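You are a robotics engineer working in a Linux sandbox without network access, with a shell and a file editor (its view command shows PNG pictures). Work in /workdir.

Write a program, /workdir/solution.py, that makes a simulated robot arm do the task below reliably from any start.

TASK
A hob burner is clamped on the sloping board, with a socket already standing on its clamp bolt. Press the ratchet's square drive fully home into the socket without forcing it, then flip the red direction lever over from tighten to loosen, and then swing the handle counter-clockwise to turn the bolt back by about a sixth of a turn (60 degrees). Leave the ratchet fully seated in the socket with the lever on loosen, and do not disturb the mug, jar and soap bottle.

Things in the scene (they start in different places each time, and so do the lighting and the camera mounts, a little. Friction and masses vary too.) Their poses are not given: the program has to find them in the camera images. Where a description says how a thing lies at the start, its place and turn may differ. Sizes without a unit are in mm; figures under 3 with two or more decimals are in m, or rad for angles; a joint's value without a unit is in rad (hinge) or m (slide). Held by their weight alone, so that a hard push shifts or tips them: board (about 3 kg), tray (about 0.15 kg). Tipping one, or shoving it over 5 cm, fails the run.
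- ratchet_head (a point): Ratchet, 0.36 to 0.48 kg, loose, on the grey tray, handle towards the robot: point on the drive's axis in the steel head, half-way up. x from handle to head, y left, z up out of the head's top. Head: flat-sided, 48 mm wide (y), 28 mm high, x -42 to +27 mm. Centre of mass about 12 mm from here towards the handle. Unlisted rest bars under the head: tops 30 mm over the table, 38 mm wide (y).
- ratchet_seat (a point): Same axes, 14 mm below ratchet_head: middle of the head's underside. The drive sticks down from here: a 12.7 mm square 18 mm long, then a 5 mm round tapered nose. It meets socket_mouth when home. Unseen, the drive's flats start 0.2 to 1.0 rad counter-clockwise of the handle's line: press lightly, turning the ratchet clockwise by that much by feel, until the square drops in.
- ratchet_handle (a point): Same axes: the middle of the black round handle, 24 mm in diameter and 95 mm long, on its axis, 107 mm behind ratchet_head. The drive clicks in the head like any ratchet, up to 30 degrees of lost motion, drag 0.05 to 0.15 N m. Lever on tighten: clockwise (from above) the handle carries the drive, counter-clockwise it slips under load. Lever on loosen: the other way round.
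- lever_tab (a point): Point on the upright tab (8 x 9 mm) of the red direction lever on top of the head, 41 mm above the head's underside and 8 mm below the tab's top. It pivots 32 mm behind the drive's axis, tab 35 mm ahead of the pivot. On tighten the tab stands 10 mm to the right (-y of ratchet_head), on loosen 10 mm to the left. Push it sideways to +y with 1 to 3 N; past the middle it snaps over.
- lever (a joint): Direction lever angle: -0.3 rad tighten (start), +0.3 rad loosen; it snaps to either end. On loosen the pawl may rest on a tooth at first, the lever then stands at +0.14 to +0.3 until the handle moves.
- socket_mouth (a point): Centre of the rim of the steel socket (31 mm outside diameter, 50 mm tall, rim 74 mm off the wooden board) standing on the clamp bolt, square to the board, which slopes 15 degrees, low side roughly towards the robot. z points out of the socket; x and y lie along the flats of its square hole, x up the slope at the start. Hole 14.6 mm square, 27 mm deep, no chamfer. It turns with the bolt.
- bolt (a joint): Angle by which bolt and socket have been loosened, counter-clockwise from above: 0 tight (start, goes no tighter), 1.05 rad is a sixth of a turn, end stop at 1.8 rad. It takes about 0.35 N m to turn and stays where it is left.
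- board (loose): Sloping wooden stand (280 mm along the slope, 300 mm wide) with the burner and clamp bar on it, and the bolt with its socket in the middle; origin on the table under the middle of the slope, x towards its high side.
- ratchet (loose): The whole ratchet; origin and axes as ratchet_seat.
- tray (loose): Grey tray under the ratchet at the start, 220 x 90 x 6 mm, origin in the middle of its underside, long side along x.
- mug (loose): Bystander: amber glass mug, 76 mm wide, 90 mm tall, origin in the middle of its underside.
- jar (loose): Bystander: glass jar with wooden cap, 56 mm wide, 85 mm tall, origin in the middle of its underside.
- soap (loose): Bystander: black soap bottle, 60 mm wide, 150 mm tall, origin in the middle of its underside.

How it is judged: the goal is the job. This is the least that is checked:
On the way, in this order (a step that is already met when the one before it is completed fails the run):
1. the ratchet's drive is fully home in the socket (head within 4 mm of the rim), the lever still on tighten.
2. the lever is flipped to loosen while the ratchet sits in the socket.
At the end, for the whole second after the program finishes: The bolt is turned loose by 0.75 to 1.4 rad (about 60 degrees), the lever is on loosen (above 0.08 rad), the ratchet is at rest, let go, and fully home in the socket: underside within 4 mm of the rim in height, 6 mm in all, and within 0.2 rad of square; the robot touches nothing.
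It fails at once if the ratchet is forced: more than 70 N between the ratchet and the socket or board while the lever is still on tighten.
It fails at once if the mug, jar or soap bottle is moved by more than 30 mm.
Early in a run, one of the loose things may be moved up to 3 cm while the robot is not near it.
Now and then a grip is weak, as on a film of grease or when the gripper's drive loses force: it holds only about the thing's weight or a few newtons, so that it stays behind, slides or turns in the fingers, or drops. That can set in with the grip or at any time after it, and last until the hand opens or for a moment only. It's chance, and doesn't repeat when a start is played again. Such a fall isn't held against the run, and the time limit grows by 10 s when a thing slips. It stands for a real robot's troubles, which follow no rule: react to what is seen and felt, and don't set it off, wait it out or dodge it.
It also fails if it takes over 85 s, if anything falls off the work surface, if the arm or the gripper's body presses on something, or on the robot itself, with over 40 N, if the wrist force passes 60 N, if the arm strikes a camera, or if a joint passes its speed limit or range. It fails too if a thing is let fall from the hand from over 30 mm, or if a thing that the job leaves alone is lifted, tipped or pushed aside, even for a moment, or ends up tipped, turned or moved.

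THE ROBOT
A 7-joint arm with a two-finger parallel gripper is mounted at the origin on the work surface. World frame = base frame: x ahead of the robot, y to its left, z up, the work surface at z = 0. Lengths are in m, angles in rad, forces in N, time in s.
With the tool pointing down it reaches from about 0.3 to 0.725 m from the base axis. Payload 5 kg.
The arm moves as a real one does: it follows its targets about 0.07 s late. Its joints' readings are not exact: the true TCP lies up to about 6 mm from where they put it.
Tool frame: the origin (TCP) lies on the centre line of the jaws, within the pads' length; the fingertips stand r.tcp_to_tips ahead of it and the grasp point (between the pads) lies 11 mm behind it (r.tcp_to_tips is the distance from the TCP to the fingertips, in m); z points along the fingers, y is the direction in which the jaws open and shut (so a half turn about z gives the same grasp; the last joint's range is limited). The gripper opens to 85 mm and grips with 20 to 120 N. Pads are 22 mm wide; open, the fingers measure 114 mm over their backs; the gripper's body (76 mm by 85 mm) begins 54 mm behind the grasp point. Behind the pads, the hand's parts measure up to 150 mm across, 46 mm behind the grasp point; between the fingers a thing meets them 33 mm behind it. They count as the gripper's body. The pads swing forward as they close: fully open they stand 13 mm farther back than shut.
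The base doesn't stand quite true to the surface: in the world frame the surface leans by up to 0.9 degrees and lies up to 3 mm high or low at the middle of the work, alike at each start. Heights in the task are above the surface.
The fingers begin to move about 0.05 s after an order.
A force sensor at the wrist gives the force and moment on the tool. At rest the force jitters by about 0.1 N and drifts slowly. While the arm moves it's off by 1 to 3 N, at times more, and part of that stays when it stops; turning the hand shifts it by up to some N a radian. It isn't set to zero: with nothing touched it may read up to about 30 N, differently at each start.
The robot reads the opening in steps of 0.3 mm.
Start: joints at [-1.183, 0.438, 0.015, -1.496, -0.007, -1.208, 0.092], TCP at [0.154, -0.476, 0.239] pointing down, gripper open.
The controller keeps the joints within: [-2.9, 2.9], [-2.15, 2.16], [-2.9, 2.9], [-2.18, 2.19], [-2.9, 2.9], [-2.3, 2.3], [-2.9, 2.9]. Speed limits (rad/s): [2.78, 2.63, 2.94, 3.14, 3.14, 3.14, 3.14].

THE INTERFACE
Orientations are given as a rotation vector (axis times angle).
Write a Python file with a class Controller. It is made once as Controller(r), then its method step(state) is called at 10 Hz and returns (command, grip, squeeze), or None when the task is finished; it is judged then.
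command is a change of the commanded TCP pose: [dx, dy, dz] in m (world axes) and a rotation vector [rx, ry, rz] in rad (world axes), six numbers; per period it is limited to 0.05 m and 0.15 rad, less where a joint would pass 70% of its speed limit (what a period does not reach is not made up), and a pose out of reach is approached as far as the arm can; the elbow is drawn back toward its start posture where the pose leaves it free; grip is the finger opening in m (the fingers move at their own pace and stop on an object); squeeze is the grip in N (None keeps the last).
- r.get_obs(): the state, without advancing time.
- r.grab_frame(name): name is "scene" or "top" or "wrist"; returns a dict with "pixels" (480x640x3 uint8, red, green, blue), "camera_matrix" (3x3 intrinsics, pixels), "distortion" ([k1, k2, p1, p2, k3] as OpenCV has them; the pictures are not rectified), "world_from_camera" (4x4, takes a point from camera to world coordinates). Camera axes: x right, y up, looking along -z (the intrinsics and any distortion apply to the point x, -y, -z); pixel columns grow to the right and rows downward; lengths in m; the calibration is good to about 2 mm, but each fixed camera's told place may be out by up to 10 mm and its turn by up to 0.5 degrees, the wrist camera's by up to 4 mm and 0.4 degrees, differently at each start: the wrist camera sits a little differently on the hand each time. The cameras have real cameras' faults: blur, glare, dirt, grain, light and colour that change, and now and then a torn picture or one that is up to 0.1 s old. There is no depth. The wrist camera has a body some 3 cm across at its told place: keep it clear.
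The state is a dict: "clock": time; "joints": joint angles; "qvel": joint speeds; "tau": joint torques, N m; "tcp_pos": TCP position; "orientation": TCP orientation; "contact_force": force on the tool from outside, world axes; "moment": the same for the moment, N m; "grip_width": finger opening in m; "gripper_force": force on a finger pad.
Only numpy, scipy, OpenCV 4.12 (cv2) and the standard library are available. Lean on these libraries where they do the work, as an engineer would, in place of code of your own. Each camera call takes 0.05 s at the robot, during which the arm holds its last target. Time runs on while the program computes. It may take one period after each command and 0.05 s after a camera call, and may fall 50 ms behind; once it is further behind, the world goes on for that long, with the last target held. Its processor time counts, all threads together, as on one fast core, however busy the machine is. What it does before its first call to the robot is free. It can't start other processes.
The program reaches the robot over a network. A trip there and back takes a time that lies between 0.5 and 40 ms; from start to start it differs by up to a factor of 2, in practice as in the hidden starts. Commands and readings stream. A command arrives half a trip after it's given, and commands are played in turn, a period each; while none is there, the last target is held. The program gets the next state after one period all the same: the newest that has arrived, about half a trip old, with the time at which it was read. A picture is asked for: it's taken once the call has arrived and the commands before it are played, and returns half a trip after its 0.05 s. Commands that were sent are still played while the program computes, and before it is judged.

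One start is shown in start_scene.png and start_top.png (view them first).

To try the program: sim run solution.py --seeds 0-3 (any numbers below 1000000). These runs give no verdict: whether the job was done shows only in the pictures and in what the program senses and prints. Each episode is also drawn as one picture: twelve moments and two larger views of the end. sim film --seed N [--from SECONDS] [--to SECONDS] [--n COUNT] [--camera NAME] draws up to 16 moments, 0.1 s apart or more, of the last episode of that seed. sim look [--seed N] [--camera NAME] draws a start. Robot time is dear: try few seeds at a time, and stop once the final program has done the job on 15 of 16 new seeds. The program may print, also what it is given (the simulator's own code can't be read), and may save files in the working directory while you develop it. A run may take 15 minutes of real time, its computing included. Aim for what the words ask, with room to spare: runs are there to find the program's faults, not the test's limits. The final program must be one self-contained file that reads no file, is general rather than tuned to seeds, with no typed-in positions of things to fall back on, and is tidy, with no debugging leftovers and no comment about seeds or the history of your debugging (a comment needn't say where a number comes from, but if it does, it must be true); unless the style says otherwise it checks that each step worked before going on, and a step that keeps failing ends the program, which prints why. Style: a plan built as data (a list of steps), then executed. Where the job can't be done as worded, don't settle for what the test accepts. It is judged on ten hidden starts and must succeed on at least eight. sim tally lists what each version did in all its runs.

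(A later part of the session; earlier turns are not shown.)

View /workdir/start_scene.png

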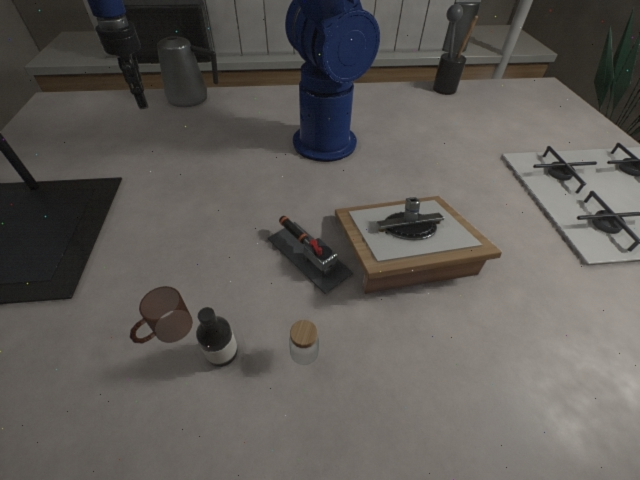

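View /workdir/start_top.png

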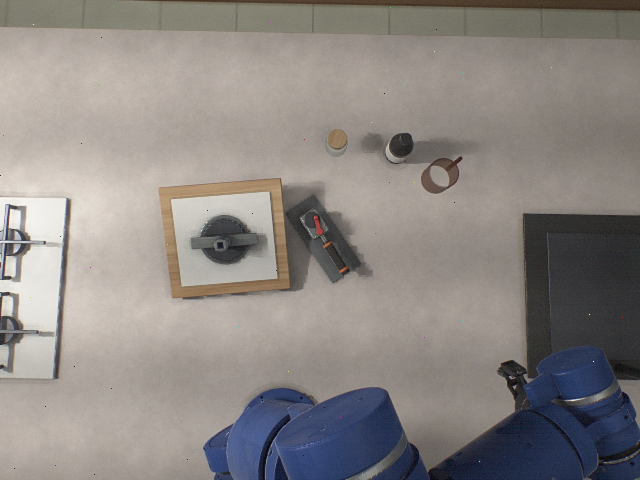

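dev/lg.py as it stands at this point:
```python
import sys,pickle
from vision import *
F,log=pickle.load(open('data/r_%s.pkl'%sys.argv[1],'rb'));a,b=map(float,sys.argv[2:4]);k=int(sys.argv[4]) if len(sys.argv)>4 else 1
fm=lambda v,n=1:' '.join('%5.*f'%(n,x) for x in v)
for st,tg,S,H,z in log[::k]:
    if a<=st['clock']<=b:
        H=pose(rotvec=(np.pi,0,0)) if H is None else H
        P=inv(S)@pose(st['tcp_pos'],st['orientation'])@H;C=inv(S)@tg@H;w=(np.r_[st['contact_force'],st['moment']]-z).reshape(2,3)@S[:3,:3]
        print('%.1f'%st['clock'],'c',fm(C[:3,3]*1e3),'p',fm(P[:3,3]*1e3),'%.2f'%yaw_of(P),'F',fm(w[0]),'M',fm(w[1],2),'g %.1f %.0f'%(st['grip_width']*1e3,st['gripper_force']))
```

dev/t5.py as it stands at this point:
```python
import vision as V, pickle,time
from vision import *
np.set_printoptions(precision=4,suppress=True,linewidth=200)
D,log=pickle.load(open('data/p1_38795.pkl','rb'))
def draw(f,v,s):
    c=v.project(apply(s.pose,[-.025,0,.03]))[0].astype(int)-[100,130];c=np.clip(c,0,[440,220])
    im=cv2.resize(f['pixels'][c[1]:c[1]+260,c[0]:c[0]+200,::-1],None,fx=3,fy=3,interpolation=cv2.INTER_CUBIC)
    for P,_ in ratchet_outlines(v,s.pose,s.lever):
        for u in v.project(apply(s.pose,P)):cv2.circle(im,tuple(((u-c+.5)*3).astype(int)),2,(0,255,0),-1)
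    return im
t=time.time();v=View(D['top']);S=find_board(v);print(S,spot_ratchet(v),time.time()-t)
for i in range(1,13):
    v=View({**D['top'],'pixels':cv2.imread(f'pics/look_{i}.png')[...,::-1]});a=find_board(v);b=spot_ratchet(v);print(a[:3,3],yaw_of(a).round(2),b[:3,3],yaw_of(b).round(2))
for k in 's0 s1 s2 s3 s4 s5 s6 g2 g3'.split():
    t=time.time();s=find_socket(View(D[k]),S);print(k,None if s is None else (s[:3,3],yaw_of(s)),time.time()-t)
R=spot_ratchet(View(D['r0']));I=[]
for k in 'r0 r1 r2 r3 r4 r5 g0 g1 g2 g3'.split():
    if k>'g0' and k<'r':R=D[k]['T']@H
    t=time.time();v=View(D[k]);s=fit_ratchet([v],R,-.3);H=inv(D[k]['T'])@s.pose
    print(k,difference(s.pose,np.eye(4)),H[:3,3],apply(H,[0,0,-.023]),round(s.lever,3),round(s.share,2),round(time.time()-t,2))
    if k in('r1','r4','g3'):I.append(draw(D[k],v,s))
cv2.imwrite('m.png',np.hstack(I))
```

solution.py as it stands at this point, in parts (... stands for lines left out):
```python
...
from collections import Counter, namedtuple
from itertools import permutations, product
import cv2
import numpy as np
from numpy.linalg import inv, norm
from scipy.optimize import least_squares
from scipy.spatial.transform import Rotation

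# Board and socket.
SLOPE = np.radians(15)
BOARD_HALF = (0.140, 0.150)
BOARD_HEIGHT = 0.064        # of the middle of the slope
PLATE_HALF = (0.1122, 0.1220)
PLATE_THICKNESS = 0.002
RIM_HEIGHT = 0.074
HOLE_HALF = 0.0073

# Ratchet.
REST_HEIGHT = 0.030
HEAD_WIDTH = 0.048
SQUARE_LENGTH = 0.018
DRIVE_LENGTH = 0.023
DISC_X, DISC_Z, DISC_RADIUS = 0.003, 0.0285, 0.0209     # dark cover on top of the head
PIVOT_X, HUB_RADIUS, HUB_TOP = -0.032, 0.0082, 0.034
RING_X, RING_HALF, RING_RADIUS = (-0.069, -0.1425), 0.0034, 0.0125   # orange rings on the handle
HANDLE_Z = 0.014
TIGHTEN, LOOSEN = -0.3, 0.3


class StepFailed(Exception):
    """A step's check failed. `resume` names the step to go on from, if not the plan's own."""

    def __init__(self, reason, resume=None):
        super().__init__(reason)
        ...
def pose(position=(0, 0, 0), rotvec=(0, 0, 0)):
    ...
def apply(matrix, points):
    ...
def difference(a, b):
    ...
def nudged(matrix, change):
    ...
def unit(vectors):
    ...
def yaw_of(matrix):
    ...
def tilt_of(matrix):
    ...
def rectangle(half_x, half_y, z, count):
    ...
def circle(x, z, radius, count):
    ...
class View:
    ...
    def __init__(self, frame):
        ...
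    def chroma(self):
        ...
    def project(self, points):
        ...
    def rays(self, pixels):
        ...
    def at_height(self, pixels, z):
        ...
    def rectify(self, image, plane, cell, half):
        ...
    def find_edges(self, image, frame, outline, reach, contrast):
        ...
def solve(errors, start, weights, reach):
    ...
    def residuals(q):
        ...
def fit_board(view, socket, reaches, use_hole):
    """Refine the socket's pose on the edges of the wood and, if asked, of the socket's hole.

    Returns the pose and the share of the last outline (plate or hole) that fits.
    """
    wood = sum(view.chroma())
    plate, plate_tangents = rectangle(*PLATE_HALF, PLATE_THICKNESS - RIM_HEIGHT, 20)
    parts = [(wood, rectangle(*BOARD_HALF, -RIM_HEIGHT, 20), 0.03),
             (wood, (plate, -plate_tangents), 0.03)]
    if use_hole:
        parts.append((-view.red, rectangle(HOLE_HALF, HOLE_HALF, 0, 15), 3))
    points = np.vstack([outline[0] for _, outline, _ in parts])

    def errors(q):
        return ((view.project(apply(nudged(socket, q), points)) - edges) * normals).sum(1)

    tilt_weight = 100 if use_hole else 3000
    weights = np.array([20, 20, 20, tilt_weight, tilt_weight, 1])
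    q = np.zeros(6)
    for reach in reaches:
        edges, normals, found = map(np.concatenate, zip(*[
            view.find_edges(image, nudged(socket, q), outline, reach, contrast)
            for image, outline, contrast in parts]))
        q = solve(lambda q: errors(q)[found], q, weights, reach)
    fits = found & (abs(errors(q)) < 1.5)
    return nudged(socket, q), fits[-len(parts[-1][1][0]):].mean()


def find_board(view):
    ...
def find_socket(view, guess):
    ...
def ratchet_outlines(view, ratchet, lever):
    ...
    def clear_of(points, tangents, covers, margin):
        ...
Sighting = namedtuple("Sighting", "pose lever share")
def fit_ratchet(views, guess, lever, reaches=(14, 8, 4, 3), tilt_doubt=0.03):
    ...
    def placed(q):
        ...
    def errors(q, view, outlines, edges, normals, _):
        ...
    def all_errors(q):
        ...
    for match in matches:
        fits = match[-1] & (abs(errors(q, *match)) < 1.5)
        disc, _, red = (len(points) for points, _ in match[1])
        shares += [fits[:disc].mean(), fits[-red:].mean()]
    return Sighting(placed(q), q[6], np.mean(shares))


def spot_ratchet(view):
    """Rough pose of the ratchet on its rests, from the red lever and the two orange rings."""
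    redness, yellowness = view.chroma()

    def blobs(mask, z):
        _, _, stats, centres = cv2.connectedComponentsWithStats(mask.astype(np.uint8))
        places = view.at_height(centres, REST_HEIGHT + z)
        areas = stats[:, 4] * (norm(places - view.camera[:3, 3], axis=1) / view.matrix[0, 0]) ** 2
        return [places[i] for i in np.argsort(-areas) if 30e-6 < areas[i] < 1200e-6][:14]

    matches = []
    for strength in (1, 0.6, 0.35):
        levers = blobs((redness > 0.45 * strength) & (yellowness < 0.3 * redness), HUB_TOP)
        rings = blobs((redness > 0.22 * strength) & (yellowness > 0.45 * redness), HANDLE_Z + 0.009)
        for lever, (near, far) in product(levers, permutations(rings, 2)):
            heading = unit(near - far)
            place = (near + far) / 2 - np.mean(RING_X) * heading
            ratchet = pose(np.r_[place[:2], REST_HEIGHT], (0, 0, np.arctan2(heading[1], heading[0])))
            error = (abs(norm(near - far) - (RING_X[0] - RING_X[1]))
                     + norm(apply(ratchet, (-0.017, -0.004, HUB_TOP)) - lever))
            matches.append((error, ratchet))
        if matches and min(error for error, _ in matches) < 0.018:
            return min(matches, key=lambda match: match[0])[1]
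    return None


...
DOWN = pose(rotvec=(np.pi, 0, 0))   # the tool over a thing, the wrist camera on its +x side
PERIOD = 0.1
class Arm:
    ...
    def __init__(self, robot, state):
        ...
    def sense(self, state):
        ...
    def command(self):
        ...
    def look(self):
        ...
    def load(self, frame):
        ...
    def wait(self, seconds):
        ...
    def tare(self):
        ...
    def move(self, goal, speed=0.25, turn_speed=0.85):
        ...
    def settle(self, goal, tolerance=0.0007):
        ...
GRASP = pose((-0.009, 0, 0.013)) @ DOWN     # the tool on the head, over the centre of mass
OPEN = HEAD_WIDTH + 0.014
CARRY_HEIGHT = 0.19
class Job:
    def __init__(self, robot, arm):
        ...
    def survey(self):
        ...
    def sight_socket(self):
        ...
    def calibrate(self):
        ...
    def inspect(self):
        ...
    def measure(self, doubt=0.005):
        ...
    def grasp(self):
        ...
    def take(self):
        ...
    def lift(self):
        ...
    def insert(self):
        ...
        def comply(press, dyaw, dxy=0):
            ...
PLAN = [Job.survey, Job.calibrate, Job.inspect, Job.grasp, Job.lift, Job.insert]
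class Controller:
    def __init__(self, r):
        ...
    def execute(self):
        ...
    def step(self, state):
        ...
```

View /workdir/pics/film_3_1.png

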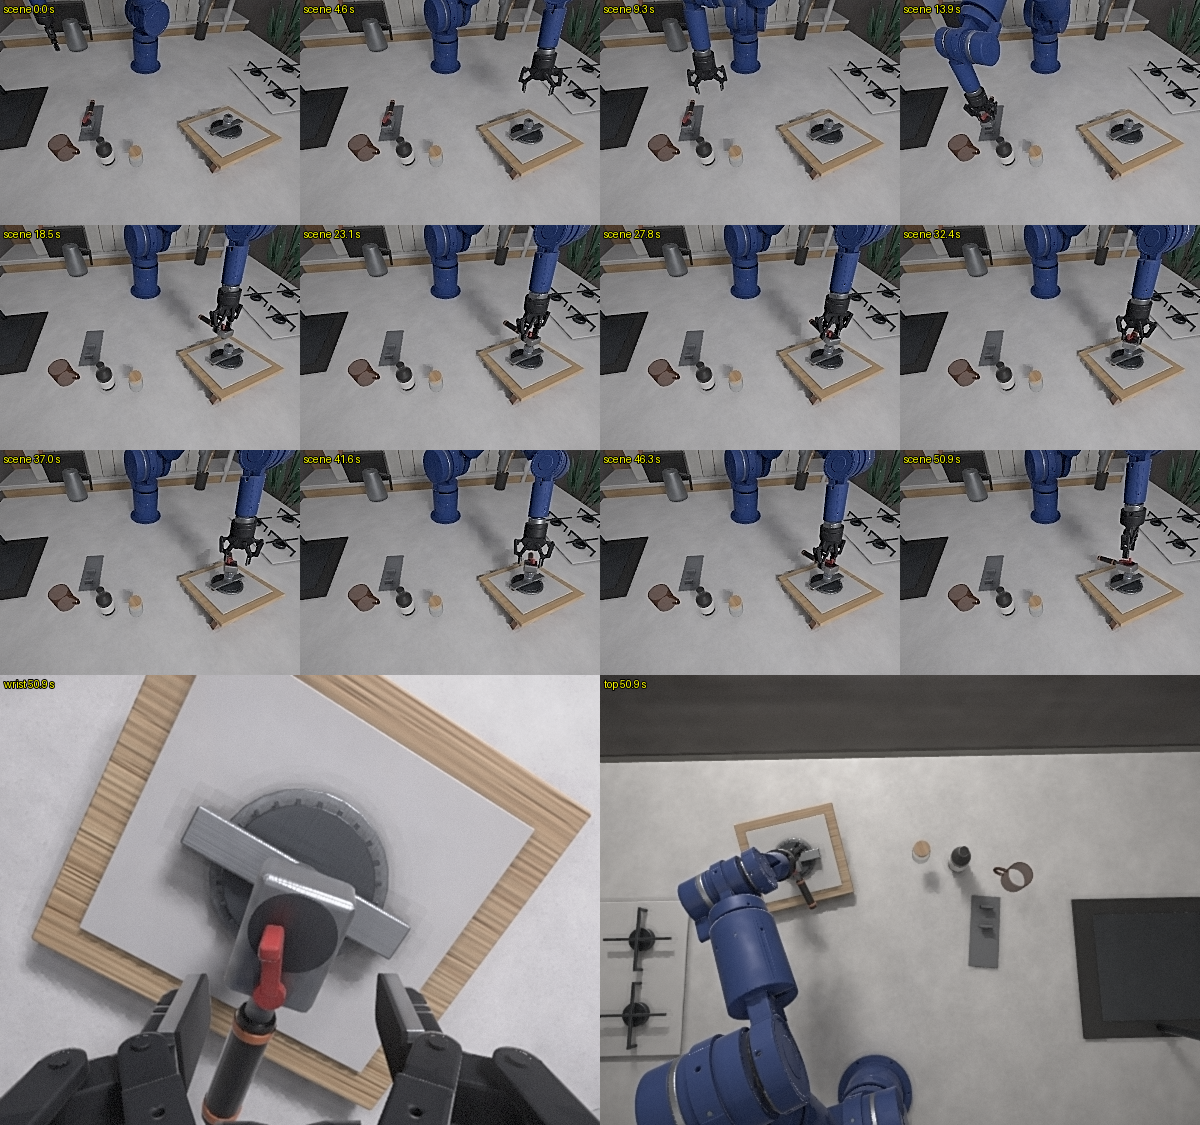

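```bash
cd /workdir; cat > dev/fr.py <<'E'
import sys,pickle
from vision import *
F,log=pickle.load(open('data/r_%s.pkl'%sys.argv[1],'rb'));a,b=map(float,sys.argv[2:4]);k=int(sys.argv[4]) if len(sys.argv)>4 else 1
I=[cv2.putText(f['pixels'][...,::-1].copy(),'%.1f'%f['t'],(5,20),0,.7,(0,255,0),2) for f in F if a<=f['t']<=b][::k][:9]
while len(I)%3:I.append(I[0]*0)
cv2.imwrite('m.png',cv2.resize(np.vstack([np.hstack(I[i:i+3]) for i in range(0,len(I),3)]),None,fx=.8,fy=.8,interpolation=cv2.INTER_AREA))
E
python3 dev/fr.py 36564 33 48; cat > dev/t7.py <<'E'
import pickle
from vision import *
np.set_printoptions(precision=2,suppress=True,linewidth=200)
F,log=pickle.load(open('data/r_36564.pkl','rb'))
D,_=pickle.load(open('data/p1_38795.pkl','rb'))
S0=find_board(View(D['top']))
Vs=[(View(D[k]),S0) for k in 's0 s1 s2 s3 s4 s5 s6'.split()]+[(View(f),f['ctx'][0]) for f in F[2:4]]
Vs=[(v,find_socket(v,S)) for v,S in Vs]
def model(g): 
    p=rectangle(g[0],g[1],g[2]-.074,20);return [rectangle(.14,.15,g[3]-.074,20),(p[0],-p[1]),rectangle(g[4],g[4],0,15)]
g0=np.array([.1122,.122,.002,0,.0073]);E=[]
for v,S in Vs:
    w=sum(v.chroma());E.append(list(map(np.concatenate,zip(*[v.find_edges(im,S,o,3,.03) for im,o in zip((w,w,-v.red),model(g0))]))))
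def r(x):
    P=np.vstack([o[0] for o in model(x[:5])])
    return np.concatenate([((v.project(apply(nudged(S,x[5+6*i:11+6*i]),P))-E[i][0])*E[i][1]).sum(1)[E[i][2]] for i,(v,S) in enumerate(Vs)])
s=least_squares(r,np.r_[g0,np.zeros(6*len(Vs))],loss='soft_l1',f_scale=.3,x_scale=.01);print(s.x[:5]*1e3,np.median(abs(s.fun)))
for i,(v,S) in enumerate(Vs):print(difference(nudged(S,s.x[5+6*i:11+6*i]),np.eye(4))*1e3,s.x[7+6*i]*1e3)
for st,*_ in log:
    if 12<st['clock']<15:print('%.1f'%st['clock'],st['tcp_pos']*1e3,st['contact_force'],st['moment']*100,st['grip_width'],round(st['gripper_force']))
print(np.max([abs(l[0]['joints']) for l in log],0))
E
python3 dev/t7.py; sim film --seed 1 --from 33.6 --to 35.1 --n 6 --camera wrist
```

View /workdir/m.png

```text
[110.53 120.62   3.1   -2.67   7.01] 0.20960172107575292
[ 600.61   88.61  136.33  -21.82 -249.7  -241.53] 2.9474807246072743
[ 600.66   88.49  137.    -22.17 -249.28 -239.25] 2.4294640063879656
[ 600.31   88.14  136.95  -23.51 -249.83 -239.6 ] 2.828031292033412
[ 601.15   87.96  137.11  -21.54 -250.38 -239.04] 1.3093033061254034
[ 599.86   88.75  136.82  -24.07 -249.43 -239.98] 2.06328785407748
[ 600.99   90.67  137.45  -26.63 -257.49 -240.69] 2.6585982408732423
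[ 601.81   86.73  137.23  -28.81 -242.13 -241.66] 2.6891318975275276
[ 675.43  223.22  138.26   35.27 -250.82  222.77] 2.8942635242089496
[ 671.23  221.05  135.92   33.72 -244.74  221.57] 2.6051158282312357
12.1 [ 504.79 -357.96   64.63] [ 2.48 -4.2  -3.9 ] [-2.57  2.38 -6.12] 0.062040000000000005 0
12.2 [ 503.37 -356.8    53.18] [ 0.24 -3.69 -1.68] [-2.18  3.19 -5.82] 0.062040000000000005 0
12.3 [ 502.54 -356.08   44.71] [ 1.54 -4.53 -2.47] [-2.7   2.51 -5.65] 0.062040000000000005 0
12.4 [ 502.45 -355.93   40.4 ] [ 1.66 -4.77 -2.83] [-2.91  2.23 -5.87] 0.062040000000000005 0
12.5 [ 502.75 -356.12   39.57] [ 1.07 -4.44 -1.86] [-2.88  1.89 -6.11] 0.062040000000000005 0
12.6 [ 502.88 -356.18   39.48] [ 1.34 -3.97 -2.13] [-2.38  1.7  -5.52] 0.062040000000000005 0
12.7 [ 502.8  -356.09   39.28] [ 0.95 -4.22 -1.75] [-3.13  1.66 -6.25] 0.062040000000000005 0
12.8 [ 502.64 -355.97   39.06] [ 0.98 -4.34 -2.09] [-2.81  1.55 -5.62] 0.062040000000000005 0
12.9 [ 502.56 -355.9    38.9 ] [ 1.33 -4.5  -2.46] [-3.22  1.98 -5.89] 0.058374 0
13.0 [ 502.62 -355.96   38.9 ] [ 1.19 -3.49 14.21] [11.81 15.44 -7.1 ] 0.047376 31
13.1 [ 502.63 -356.     38.87] [-1.49  1.26 19.89] [100.02  57.36  -6.72] 0.047376 31
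13.2 [ 502.69 -356.13   38.86] [-2.47  0.04 21.18] [81.42 72.11 -6.93] 0.047376 31
13.3 [ 502.89 -356.42   39.16] [-0.78 -1.12 27.26] [62.85 43.38 -7.35] 0.046248000000000004 88
13.4 [ 502.91 -356.45   39.14] [-4.46  2.46 33.5 ] [138.5  111.49  -4.35] 0.046248000000000004 88
13.5 [ 502.95 -356.52   39.12] [-5.69  3.31 36.94] [156.48 133.57  -2.92] 0.046248000000000004 89
13.7 [ 503.07 -356.67   39.24] [-2.47 -1.65 12.81] [43.12 77.24 -4.89] 0.046248000000000004 90
13.8 [ 503.56 -356.47   40.61] [ 3.44 -5.47 -7.48] [-12.91 -17.02  -6.7 ] 0.046248000000000004 93
13.8 [ 500.17 -354.1    48.75] [ 1.8  -3.9  -9.74] [-3.06  2.35 -5.77] 0.046248000000000004 93
13.9 [ 499.12 -353.84   65.93] [-0.14 -3.44 -7.78] [-2.91  4.27 -6.37] 0.046248000000000004 93
14.1 [ 500.74 -355.36   88.23] [ 1.58 -6.1  -5.53] [-6.09 -1.62 -6.39] 0.046248000000000004 93
14.2 [ 501.16 -355.78  111.14] [ 2.9  -4.45 -5.9 ] [-4.26  1.59 -7.03] 0.046248000000000004 93
14.2 [ 501.42 -355.75  134.02] [ 1.   -5.6  -4.02] [-4.02  1.43 -6.77] 0.046248000000000004 93
14.3 [ 501.99 -355.64  155.82] [ 0.83 -4.66 -5.66] [-4.28  1.25 -5.66] 0.046248000000000004 93
14.4 [ 502.68 -355.38  174.68] [-0.3  -2.78 -6.54] [-4.15  1.57 -6.9 ] 0.046248000000000004 93
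14.6 [ 502.97 -355.68  189.04] [ 0.67 -3.82 -6.12] [-4.77  1.23 -6.17] 0.046248000000000004 93
14.7 [ 503.23 -355.91  197.81] [ 1.24 -4.88 -5.54] [-3.78  1.84 -6.22] 0.046248000000000004 93
14.8 [ 503.42 -355.95  200.19] [ 1.11 -3.96 -6.84] [ 3.66  6.02 -5.77] 0.046248000000000004 93
14.8 [ 503.11 -355.7   200.54] [ 1.52 -5.64 -5.54] [-17.9   -3.11  -6.27] 0.046248000000000004 93
14.9 [ 502.04 -350.42  199.57] [-0.01 -6.31 -7.31] [-15.4    5.6   -6.38] 0.046248000000000004 93
[1.18 0.91 0.38 2.06 0.32 1.34 1.45]
picture: /workdir/pics/part_0_1.png
```

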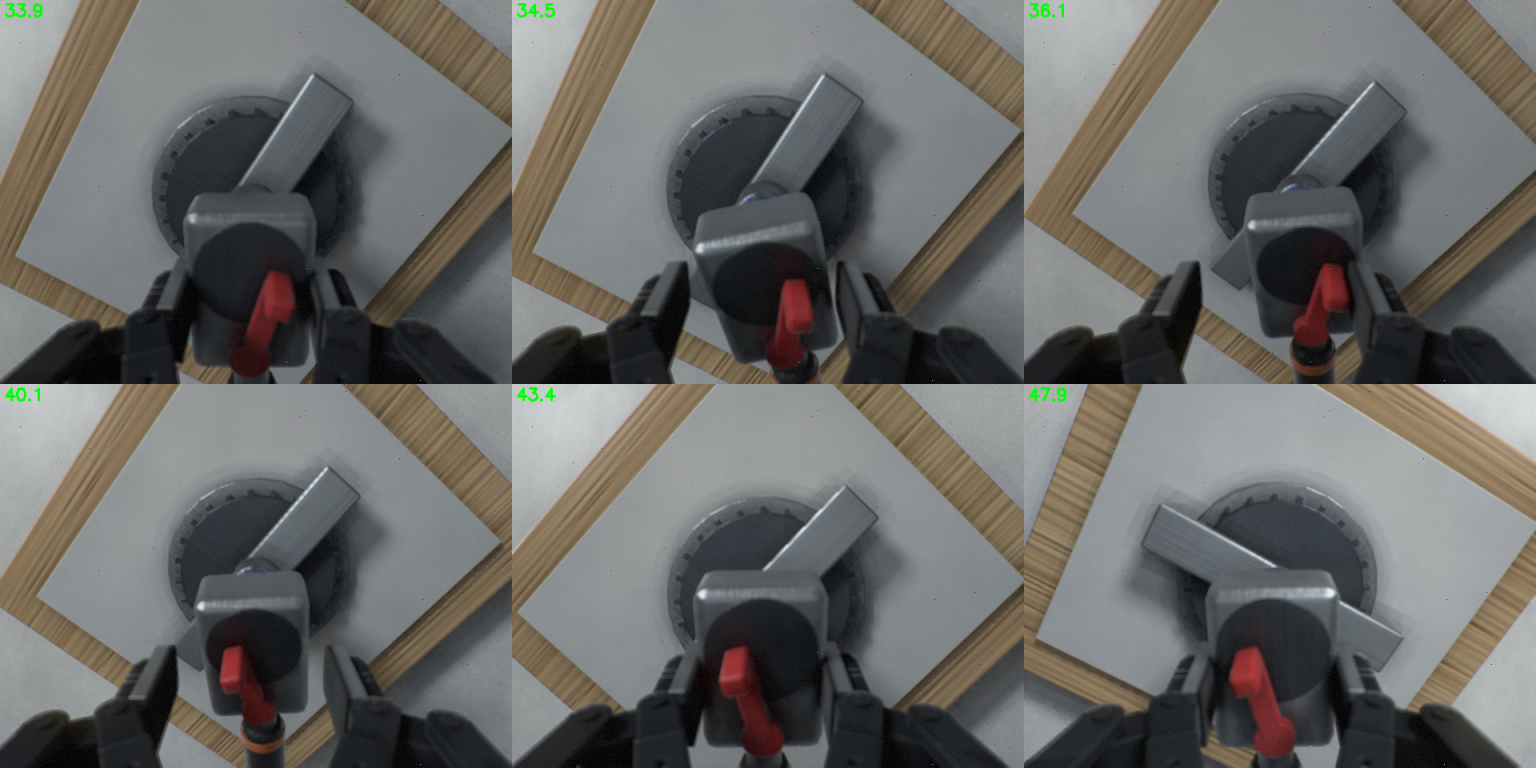

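```bash
cd /workdir; for s in $(seq 12 41); do sim look --seed $s --camera top | tail -1; done > looks.txt; cat > dev/t8.py <<'E'
import pickle
from vision import *
np.set_printoptions(precision=3,suppress=True,linewidth=200)
D,_=pickle.load(open('data/p1_38795.pkl','rb'))
for i,p in enumerate([l.split()[-1] for l in open('looks.txt')]+['start_top.png']):
    im=cv2.imread(p)[...,::-1];v=View({**D['top'],'pixels':im});a=find_board(v);b=spot_ratchet(v)
    print(i+12,a is not None and np.r_[a[:2,3],yaw_of(a)],b is not None and np.r_[b[:2,3],yaw_of(b)],np.median(im))
F,log=pickle.load(open('data/r_36564.pkl','rb'))
j=np.array([l[0]['joints'] for l in log]);print(log[abs(j[:,3]).argmax()][0]['clock'])
for f in F[-5:]:
    S,R,H,lv,m,e=f['ctx'];tool=f['world_from_camera']@inv(m);v=View({**f,'world_from_camera':tool@pose(-e)@m})
    if H is not None:R=tool@H
    for _ in range(3):s=fit_ratchet([v],R,lv,tilt_doubt=.2);R=s.pose
    P=inv(S)@R;print(f['t'],P[:3,3]*1e3,tilt_of(P),yaw_of(P),s[1:])
E
python3 dev/t8.py
```

```text
12 [ 0.487  0.279 -0.18 ] [ 0.557 -0.217 -0.355] 170.0
13 [0.514 0.189 0.215] [ 0.535 -0.129  0.257] 129.0
14 [0.693 0.08  0.148] [ 0.648 -0.15   0.613] 145.0
15 [ 0.561  0.108 -0.255] [ 0.477 -0.35  -0.496] 145.0
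16 [ 0.492  0.249 -0.064] [ 0.571 -0.236  0.579] 158.0
17 [ 0.624  0.154 -0.093] [ 0.516 -0.335 -0.012] 151.0
18 [ 0.695  0.125 -0.241] [ 0.558 -0.165  0.077] 203.0
19 [0.639 0.15  0.152] [ 0.586 -0.129  0.267] 127.0
20 [ 0.612  0.221 -0.001] [ 0.453 -0.301 -0.055] 149.0
21 [ 0.57   0.127 -0.204] [ 0.585 -0.199 -0.14 ] 137.0
22 [0.664 0.176 0.075] False 136.0
23 [ 0.686  0.061 -0.201] [ 0.541 -0.231 -0.082] 135.0
24 [ 0.538  0.19  -0.032] [ 0.55  -0.307 -0.043] 111.0
25 [ 0.585  0.02  -0.05 ] [ 0.565 -0.211  0.527] 136.0
26 [ 0.708  0.061 -0.168] [ 0.527 -0.241 -0.367] 134.0
27 [ 0.711  0.063 -0.121] [ 0.541 -0.162 -0.441] 137.0
28 [ 0.566  0.1   -0.252] [ 0.579 -0.159  0.229] 104.0
29 [ 0.439  0.161 -0.105] [ 0.476 -0.302  0.065] 129.0
30 [ 0.526  0.173 -0.025] [ 0.468 -0.262 -0.286] 132.0
31 [ 0.602  0.167 -0.053] [ 0.564 -0.339 -0.566] 142.0
32 [ 0.678  0.219 -0.074] [ 0.532 -0.198 -0.238] 104.0
33 [ 0.563  0.173 -0.154] [ 0.631 -0.209 -0.065] 126.0
34 [0.547 0.142 0.042] [ 0.559 -0.229  0.315] 130.0
35 [0.591 0.265 0.232] [ 0.45  -0.268 -0.08 ] 135.0
36 [ 0.598  0.065 -0.079] [ 0.54  -0.155  0.131] 156.0
37 [0.535 0.118 0.105] [ 0.57  -0.334 -0.618] 187.0
38 [0.518 0.135 0.038] [ 0.517 -0.41  -0.405] 134.0
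39 [ 0.661  0.063 -0.102] False 146.0
40 [ 0.534  0.11  -0.22 ] [ 0.538 -0.289 -0.318] 151.0
41 [ 0.621  0.243 -0.136] [ 0.574 -0.249 -0.368] 144.0
42 [0.49  0.134 0.075] [ 0.552 -0.08   0.565] 145.0
2.225
36.1167 [0.341 2.192 5.451] 0.2035815939882935 -0.787197680477595 (np.float64(-0.29303155891934163), np.float64(0.8616516373991456))
40.0833 [-0.097  2.066  5.729] 0.21748384797310077 -0.821996620083164 (np.float64(0.2477687331652189), np.float64(0.8690080683436165))
43.35 [-0.597  1.263  5.998] 0.21063668133234134 -0.8109456296935763 (np.float64(0.2372123761073411), np.float64(0.7619047619047619))
47.9167 [ 1.421 -1.69   3.849] 0.07502361312684722 0.5166894959494195 (np.float64(0.2429878146209741), np.float64(0.862708719851577))
49.4833 [-2.913 -1.857  5.419] 0.15024142184760014 0.30930356192536884 (np.float64(0.23969314692992624), np.float64(0.6535150645624104))
```

```bash
cd /workdir; cat > dev/t9.py <<'E'
import pickle
from vision import *
D,_=pickle.load(open('data/p1_38795.pkl','rb'));L=[l.split()[-1] for l in open('looks.txt')];O=[]
for s in(22,39):
    im=cv2.imread(L[s-12]);rg,gb=View({**D['top'],'pixels':im[...,::-1]}).chroma()
    O.append(cv2.resize(np.hstack([im[100:320,150:500],np.dstack([rg*0,gb*600,rg*600]).clip(0,255).astype(np.uint8)[100:320,150:500]]),None,fx=2,fy=2))
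cv2.imwrite('m.png',np.vstack(O))
E
python3 dev/t9.py
```

View /workdir/m.png

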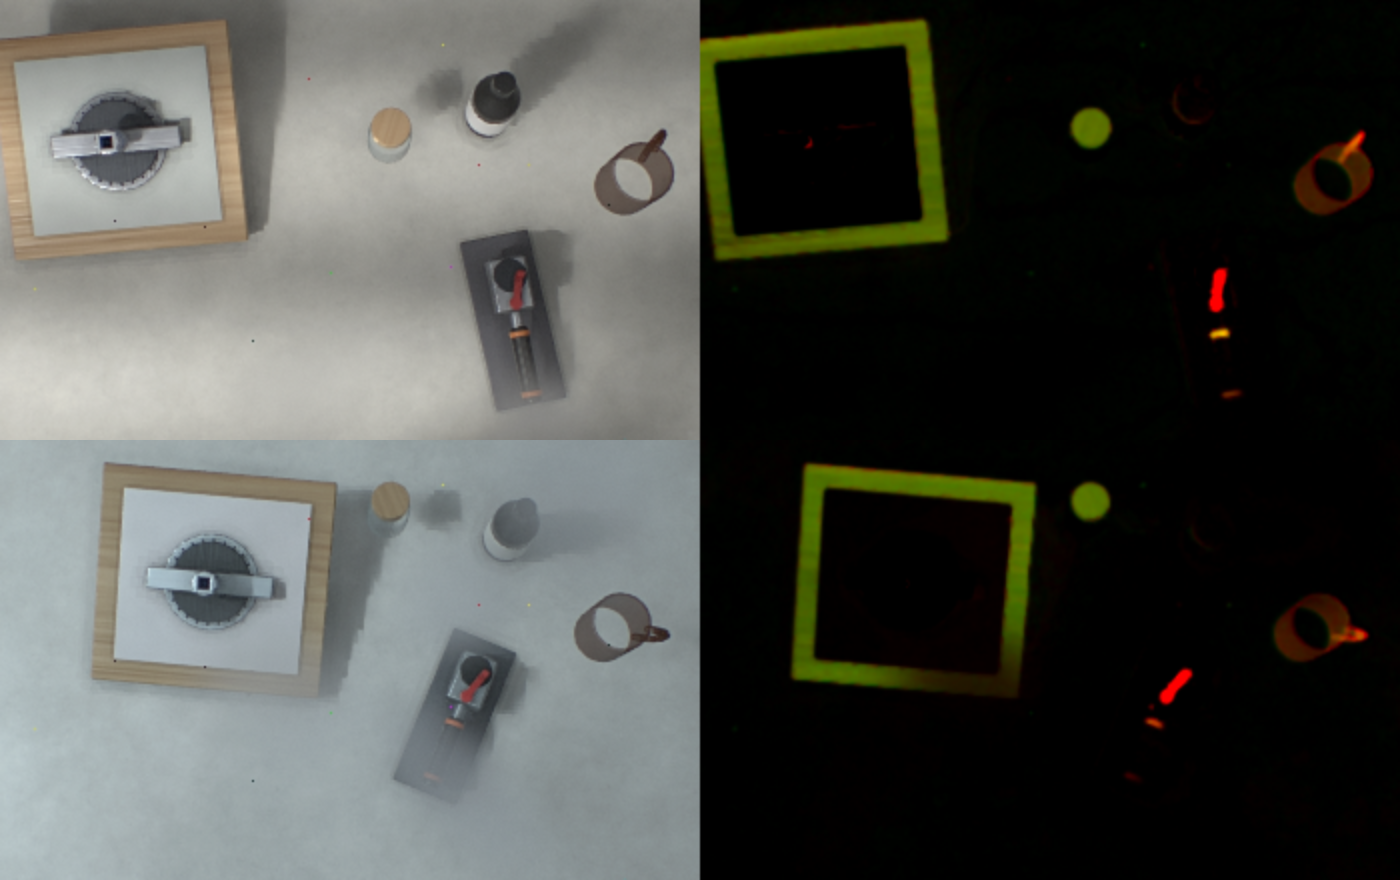

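```bash
cd /workdir; python3 - <<'E'
s=open('dev/vision.py').read()
s=s[:s.index("def spot_ratchet")]+'''def red_blobs(view):
    """Reddish patches, strong or washed out: pixel, area in pixels, redness, yellowness."""
    redness, yellowness = view.chroma()
    blobs = []
    for level in (0.45, 0.25, 0.13, 0.06):
        _, labels, stats, centres = cv2.connectedComponentsWithStats((redness > level).astype(np.uint8))
        area = stats[:, cv2.CC_STAT_AREA]
        colour = [np.bincount(labels.ravel(), c.ravel()) / area for c in (redness, yellowness)]
        largest = 1 + np.argsort(-area[1:])[:15]
        blobs.append(np.column_stack([centres, area, *colour])[largest])
    return np.vstack(blobs)


def spot_ratchet(view):
    """Rough pose of the ratchet on its rests, from the red lever and the two orange rings."""
    blobs = red_blobs(view)
    if len(blobs) < 3:
        return None
    area, redness, yellowness = blobs[:, 2:].T
    places = view.at_height(blobs[:, :2], REST_HEIGHT + HANDLE_Z + RING_RADIUS)
    area = area * (norm(places - view.camera[:3, 3], axis=1) / view.matrix[0, 0]) ** 2
    is_lever = (area > 150e-6) & (area < 1400e-6) & (yellowness < 0.3 * redness)
    rings = places[(area > 30e-6) & (area < 550e-6)]
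    best, least = None, 0.025
    for near, far in permutations(rings, 2):
        spacing_error = abs(norm(near - far) - (RING_X[0] - RING_X[1]))
        if spacing_error > 0.012:
            continue
        heading = unit(near - far)
        place = (near + far) / 2 - np.mean(RING_X) * heading
        ratchet = pose(np.r_[place[:2], REST_HEIGHT], (0, 0, np.arctan2(heading[1], heading[0])))
        errors = (spacing_error + norm((places - apply(ratchet, LEVER_MIDDLE))[:, :2], axis=1)
                  + 0.002 / redness)[is_lever]
        if errors.min(initial=least) < least:
            best, least = ratchet, errors.min()
    return best


def track_ratchet(view, guess, lever, tilt_doubt=0.1):
    """Fit the ratchet near a guess, and more widely if it has shifted or tipped. None if not seen."""
    best = fit_ratchet([view], guess, lever, tilt_doubt=tilt_doubt)
    if best.share > 0.68:
        return best
    middle = apply(guess, LEVER_MIDDLE)
    eye = view.camera[:3, 3]
    blobs = red_blobs(view)
    area = blobs[:, 2] * (norm(middle - eye) / view.matrix[0, 0]) ** 2
    levers = blobs[(area > 200e-6) & (area < 1000e-6) & (blobs[:, 4] < 0.3 * blobs[:, 3])]
    if len(levers):
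        middle = eye + view.rays(levers[0, :2])[0] * norm(middle - eye)
    for pitch, yaw in [(-0.12, 0), (0, 0), (0.15, 0), (-0.12, 0.2), (-0.12, -0.2), (-0.35, 0), (0.35, 0)]:
        trial = guess @ pose(rotvec=(0, pitch, yaw))
        trial = pose(middle - apply(trial, LEVER_MIDDLE)) @ trial
        sighting = fit_ratchet([view], trial, lever, (18, 10, 6, 4, 3), tilt_doubt=0.2)
        if sighting.share > best.share + 0.08:
            best = sighting
        if best.share > 0.68:
            break
    return best if best.share > 0.45 else None

'''
s=s.replace("HANDLE_Z = 0.014\n","HANDLE_Z = 0.014\nLEVER_MIDDLE = (-0.016, 0, 0.036)\n").replace("(0.1122, 0.1220)\nPLATE_THICKNESS = 0.002","(0.1104, 0.1205)   # pale plate under the burner\nPLATE_THICKNESS = 0.003\nEDGE_DROP = 0.0027          # the board's outline shows this far below its top face").replace("rectangle(*BOARD_HALF, -RIM_HEIGHT, 20)","rectangle(*BOARD_HALF, -EDGE_DROP - RIM_HEIGHT, 20)").replace("HOLE_HALF = 0.0073","HOLE_HALF = 0.0071          # as the hole shows in pictures").replace("BOARD_HEIGHT = 0.064 ","BOARD_HEIGHT = 0.066 ")
open('dev/vision.py','w').write(s)
E
python3 dev/t8.py | cut -c1-60 | head -31 | paste - -; python3 dev/t5.py | head -27 | cut -c1-70; cat > dev/t10.py <<'E'
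import pickle
from vision import *
L=[l[0] for l in pickle.load(open('data/r_36564.pkl','rb'))[1]+pickle.load(open('data/p1_38795.pkl','rb'))[1]]
T=np.array([pose(s['tcp_pos'],s['orientation']) for s in L]);j=np.array([s['joints'] for s in L])
s=least_squares(lambda x:norm(T[:,:3,3]-x[0]*T[:,:3,2]-[0,0,x[1]],axis=1)-np.sqrt(x[2]+x[3]*np.cos(j[:,3])),[.3,.35,.3,.3]);x=s.x;print(x,abs(s.fun).max(),[np.sqrt(x[2]+x[3]*np.cos(a)) for a in(0,2.05,2.1,2.18)])
E
python3 dev/t10.py
```

```text
12 [ 0.487  0.279 -0.182] [ 0.557 -0.216 -0.347] 170.0	13 [0.514 0.188 0.215] [ 0.534 -0.129  0.264] 129.0
14 [0.692 0.08  0.148] [ 0.647 -0.15   0.609] 145.0	15 [ 0.561  0.107 -0.254] [ 0.479 -0.347 -0.473] 145.0
16 [ 0.491  0.249 -0.065] [ 0.573 -0.239  0.575] 158.0	17 [ 0.623  0.154 -0.093] [ 0.515 -0.326  0.056] 151.0
18 [ 0.694  0.125 -0.241] [ 0.557 -0.165  0.077] 203.0	19 [0.638 0.15  0.151] [ 0.586 -0.129  0.265] 127.0
20 [ 0.612  0.221 -0.002] [ 0.453 -0.302 -0.074] 149.0	21 [ 0.57   0.126 -0.203] [ 0.584 -0.199 -0.15 ] 137.0
22 [0.663 0.176 0.075] False 136.0	23 [ 0.686  0.061 -0.201] [ 0.542 -0.223 -0.023] 135.0
24 [ 0.538  0.19  -0.032] [ 0.55  -0.306 -0.034] 111.0	25 [ 0.585  0.02  -0.05 ] [ 0.565 -0.212  0.527] 136.0
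26 [ 0.707  0.061 -0.168] [ 0.527 -0.242 -0.376] 134.0	27 [ 0.71   0.063 -0.122] [ 0.541 -0.162 -0.446] 137.0
28 [ 0.565  0.1   -0.252] [ 0.58  -0.161  0.186] 104.0	29 [ 0.439  0.161 -0.105] [ 0.475 -0.295  0.12 ] 129.0
30 [ 0.525  0.173 -0.025] [ 0.467 -0.263 -0.302] 132.0	31 [ 0.601  0.167 -0.053] [ 0.562 -0.344 -0.57 ] 142.0
32 [ 0.677  0.219 -0.074] [ 0.532 -0.198 -0.238] 104.0	33 [ 0.562  0.173 -0.154] [ 0.631 -0.205 -0.051] 126.0
34 [0.547 0.142 0.042] [ 0.56  -0.232  0.27 ] 130.0	35 [0.59  0.265 0.233] [ 0.449 -0.268 -0.083] 135.0
36 [ 0.598  0.065 -0.078] [ 0.54  -0.154  0.141] 156.0	37 [0.535 0.118 0.106] [ 0.569 -0.334 -0.621] 187.0
38 [0.517 0.135 0.038] [ 0.518 -0.408 -0.393] 134.0	39 [ 0.661  0.063 -0.102] False 146.0
40 [ 0.533  0.11  -0.22 ] [ 0.537 -0.29  -0.332] 151.0	41 [ 0.62   0.242 -0.136] [ 0.575 -0.251 -0.362] 144.0
42 [0.49  0.134 0.074] [ 0.553 -0.081  0.55 ] 145.0	
[[ 0.9358  0.248  -0.2507  0.6068]
 [-0.2395  0.9688  0.0642  0.1136]
 [ 0.2588 -0.      0.9659  0.1375]
 [ 0.      0.      0.      1.    ]] [[ 0.9933 -0.1159  0.      0.5245]
 [ 0.1159  0.9933  0.     -0.2828]
 [ 0.      0.      1.      0.03  ]
 [ 0.      0.      0.      1.    ]] 0.0689544677734375
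[0.6068 0.1136 0.1375] -0.25 [ 0.5245 -0.2826  0.03  ] 0.12
[0.6442 0.2252 0.1375] 0.23 [ 0.5221 -0.3505  0.03  ] -0.09
[0.6085 0.1326 0.1375] -0.24 [ 0.6273 -0.1721  0.03  ] 0.1
[0.6736 0.0523 0.1375] -0.15 [ 0.5458 -0.1807  0.03  ] 0.3
[0.5665 0.2504 0.1375] -0.24 [ 0.5654 -0.1669  0.03  ] 0.03
[0.6018 0.1277 0.1375] -0.11 [ 0.5519 -0.3886  0.03  ] -0.42
[0.5761 0.1678 0.1375] -0.08 [ 0.5119 -0.2431  0.03  ] 0.15
[0.5817 0.0867 0.1375] -0.03 [ 0.6338 -0.1664  0.03  ] 0.25
[0.5534 0.21   0.1375] 0.1 [ 0.455  -0.3089  0.03  ] -0.6
[0.6759 0.0714 0.1375] 0.15 [ 0.511  -0.1744  0.03  ] 0.24
[0.5921 0.121  0.1375] -0.22 [ 0.4876 -0.3595  0.03  ] -0.33
[0.6444 0.1311 0.1375] -0.24 [ 0.4882 -0.3101  0.03  ] -0.67
s0 (array([0.6006, 0.0888, 0.1365]), np.float64(-0.24389016929954505))
s1 (array([0.6006, 0.0886, 0.1372]), np.float64(-0.24166106531533665))
s2 (array([0.6003, 0.0882, 0.1372]), np.float64(-0.2415222517828252)) 
s3 (array([0.6011, 0.0881, 0.1372]), np.float64(-0.24127364481205543))
s4 (array([0.5998, 0.0887, 0.1371]), np.float64(-0.24193715029355725))
s5 (array([0.601 , 0.0906, 0.1377]), np.float64(-0.242264142129082)) 0
s6 (array([0.6019, 0.087 , 0.1374]), np.float64(-0.24290420002560673))
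g2 (array([0.6008, 0.0884, 0.1374]), np.float64(-0.2430723358283613)) 
[0.37981011 0.35663443 0.30273635 0.27232237] 0.026270029557558416 [np.float64(0.7583262601645143), np.float64(0.4209227234203105), np.float64(0.4065162474840052), np.float64(0.3832877758145786)]
```

```bash
cd /workdir; cat > dev/t9.py <<'E'
import pickle
from vision import *
np.set_printoptions(precision=2,suppress=True,linewidth=200)
D,_=pickle.load(open('data/p1_38795.pkl','rb'));L=[l.split()[-1] for l in open('looks.txt')];O=[]
for s in(22,39):
    im=cv2.imread(L[s-12]);v=View({**D['top'],'pixels':im[...,::-1]});b=red_blobs(v);b=b[(b[:,0]>350)&(b[:,0]<430)&(b[:,1]>200)&(b[:,1]<310)];print(np.c_[b,v.at_height(b[:,:2],.056)*1e3])
L=[l[0] for l in pickle.load(open('data/r_36564.pkl','rb'))[1]]
for s in L[10:34:3]:print(norm(s['tcp_pos'][:2]),s['tcp_pos'][2],s['joints'])
E
python3 dev/t9.py
```

```text
[[ 408.36  244.71   86.      0.67   -0.05  489.81 -317.7    56.  ]
 [ 408.47  244.76  118.      0.58   -0.05  489.68 -317.98   56.  ]
 [ 409.19  266.3    27.      0.34    0.24  436.58 -317.77   56.  ]
 [ 408.5   244.52  143.      0.51   -0.05  490.27 -318.07   56.  ]
 [ 409.45  266.39   44.      0.28    0.18  436.35 -318.43   56.  ]
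 [ 408.47  244.88  167.      0.45   -0.06  489.38 -317.96   56.  ]
 [ 409.22  266.38   65.      0.22    0.13  436.36 -317.84   56.  ]]
[[ 387.1   222.6    83.      0.66   -0.02  545.6  -266.82   56.  ]
 [ 387.05  222.68  105.      0.6    -0.02  545.42 -266.7    56.  ]
 [ 376.75  240.92   12.      0.28    0.09  500.1  -239.8    56.  ]
 [ 387.23  222.41  131.      0.52   -0.02  546.08 -267.17   56.  ]
 [ 376.59  240.83   29.      0.23    0.06  500.33 -239.4    56.  ]
 [ 387.07  222.68  151.      0.46   -0.03  545.4  -266.76   56.  ]
 [ 376.83  241.     42.      0.19    0.04  499.89 -240.     56.  ]]
0.4413467639366291 0.234044604711269 [-1.02  0.31  0.01 -1.71  0.02 -1.11  0.17]
0.40403571889047213 0.23027959930977343 [-0.88  0.21  0.01 -1.84  0.04 -1.05  0.26]
0.37678826195581416 0.2254020313399349 [-0.69  0.13  0.04 -1.96  0.05 -0.99  0.42]
0.37206160281706063 0.21988121887318537 [-0.47  0.08  0.12 -2.04  0.05 -0.92  0.64]
0.39641162734493185 0.21711596957937512 [-0.26  0.08  0.2  -2.06  0.   -0.85  0.89]
0.44212005390421777 0.21003989088808106 [-0.07  0.16  0.27 -2.01 -0.08 -0.81  1.12]
0.5019218103770349 0.20510888134913363 [ 0.09  0.27  0.3  -1.89 -0.17 -0.8   1.29]
0.5633333604840508 0.20159563268938663 [ 0.21  0.38  0.3  -1.75 -0.25 -0.81  1.39]
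```

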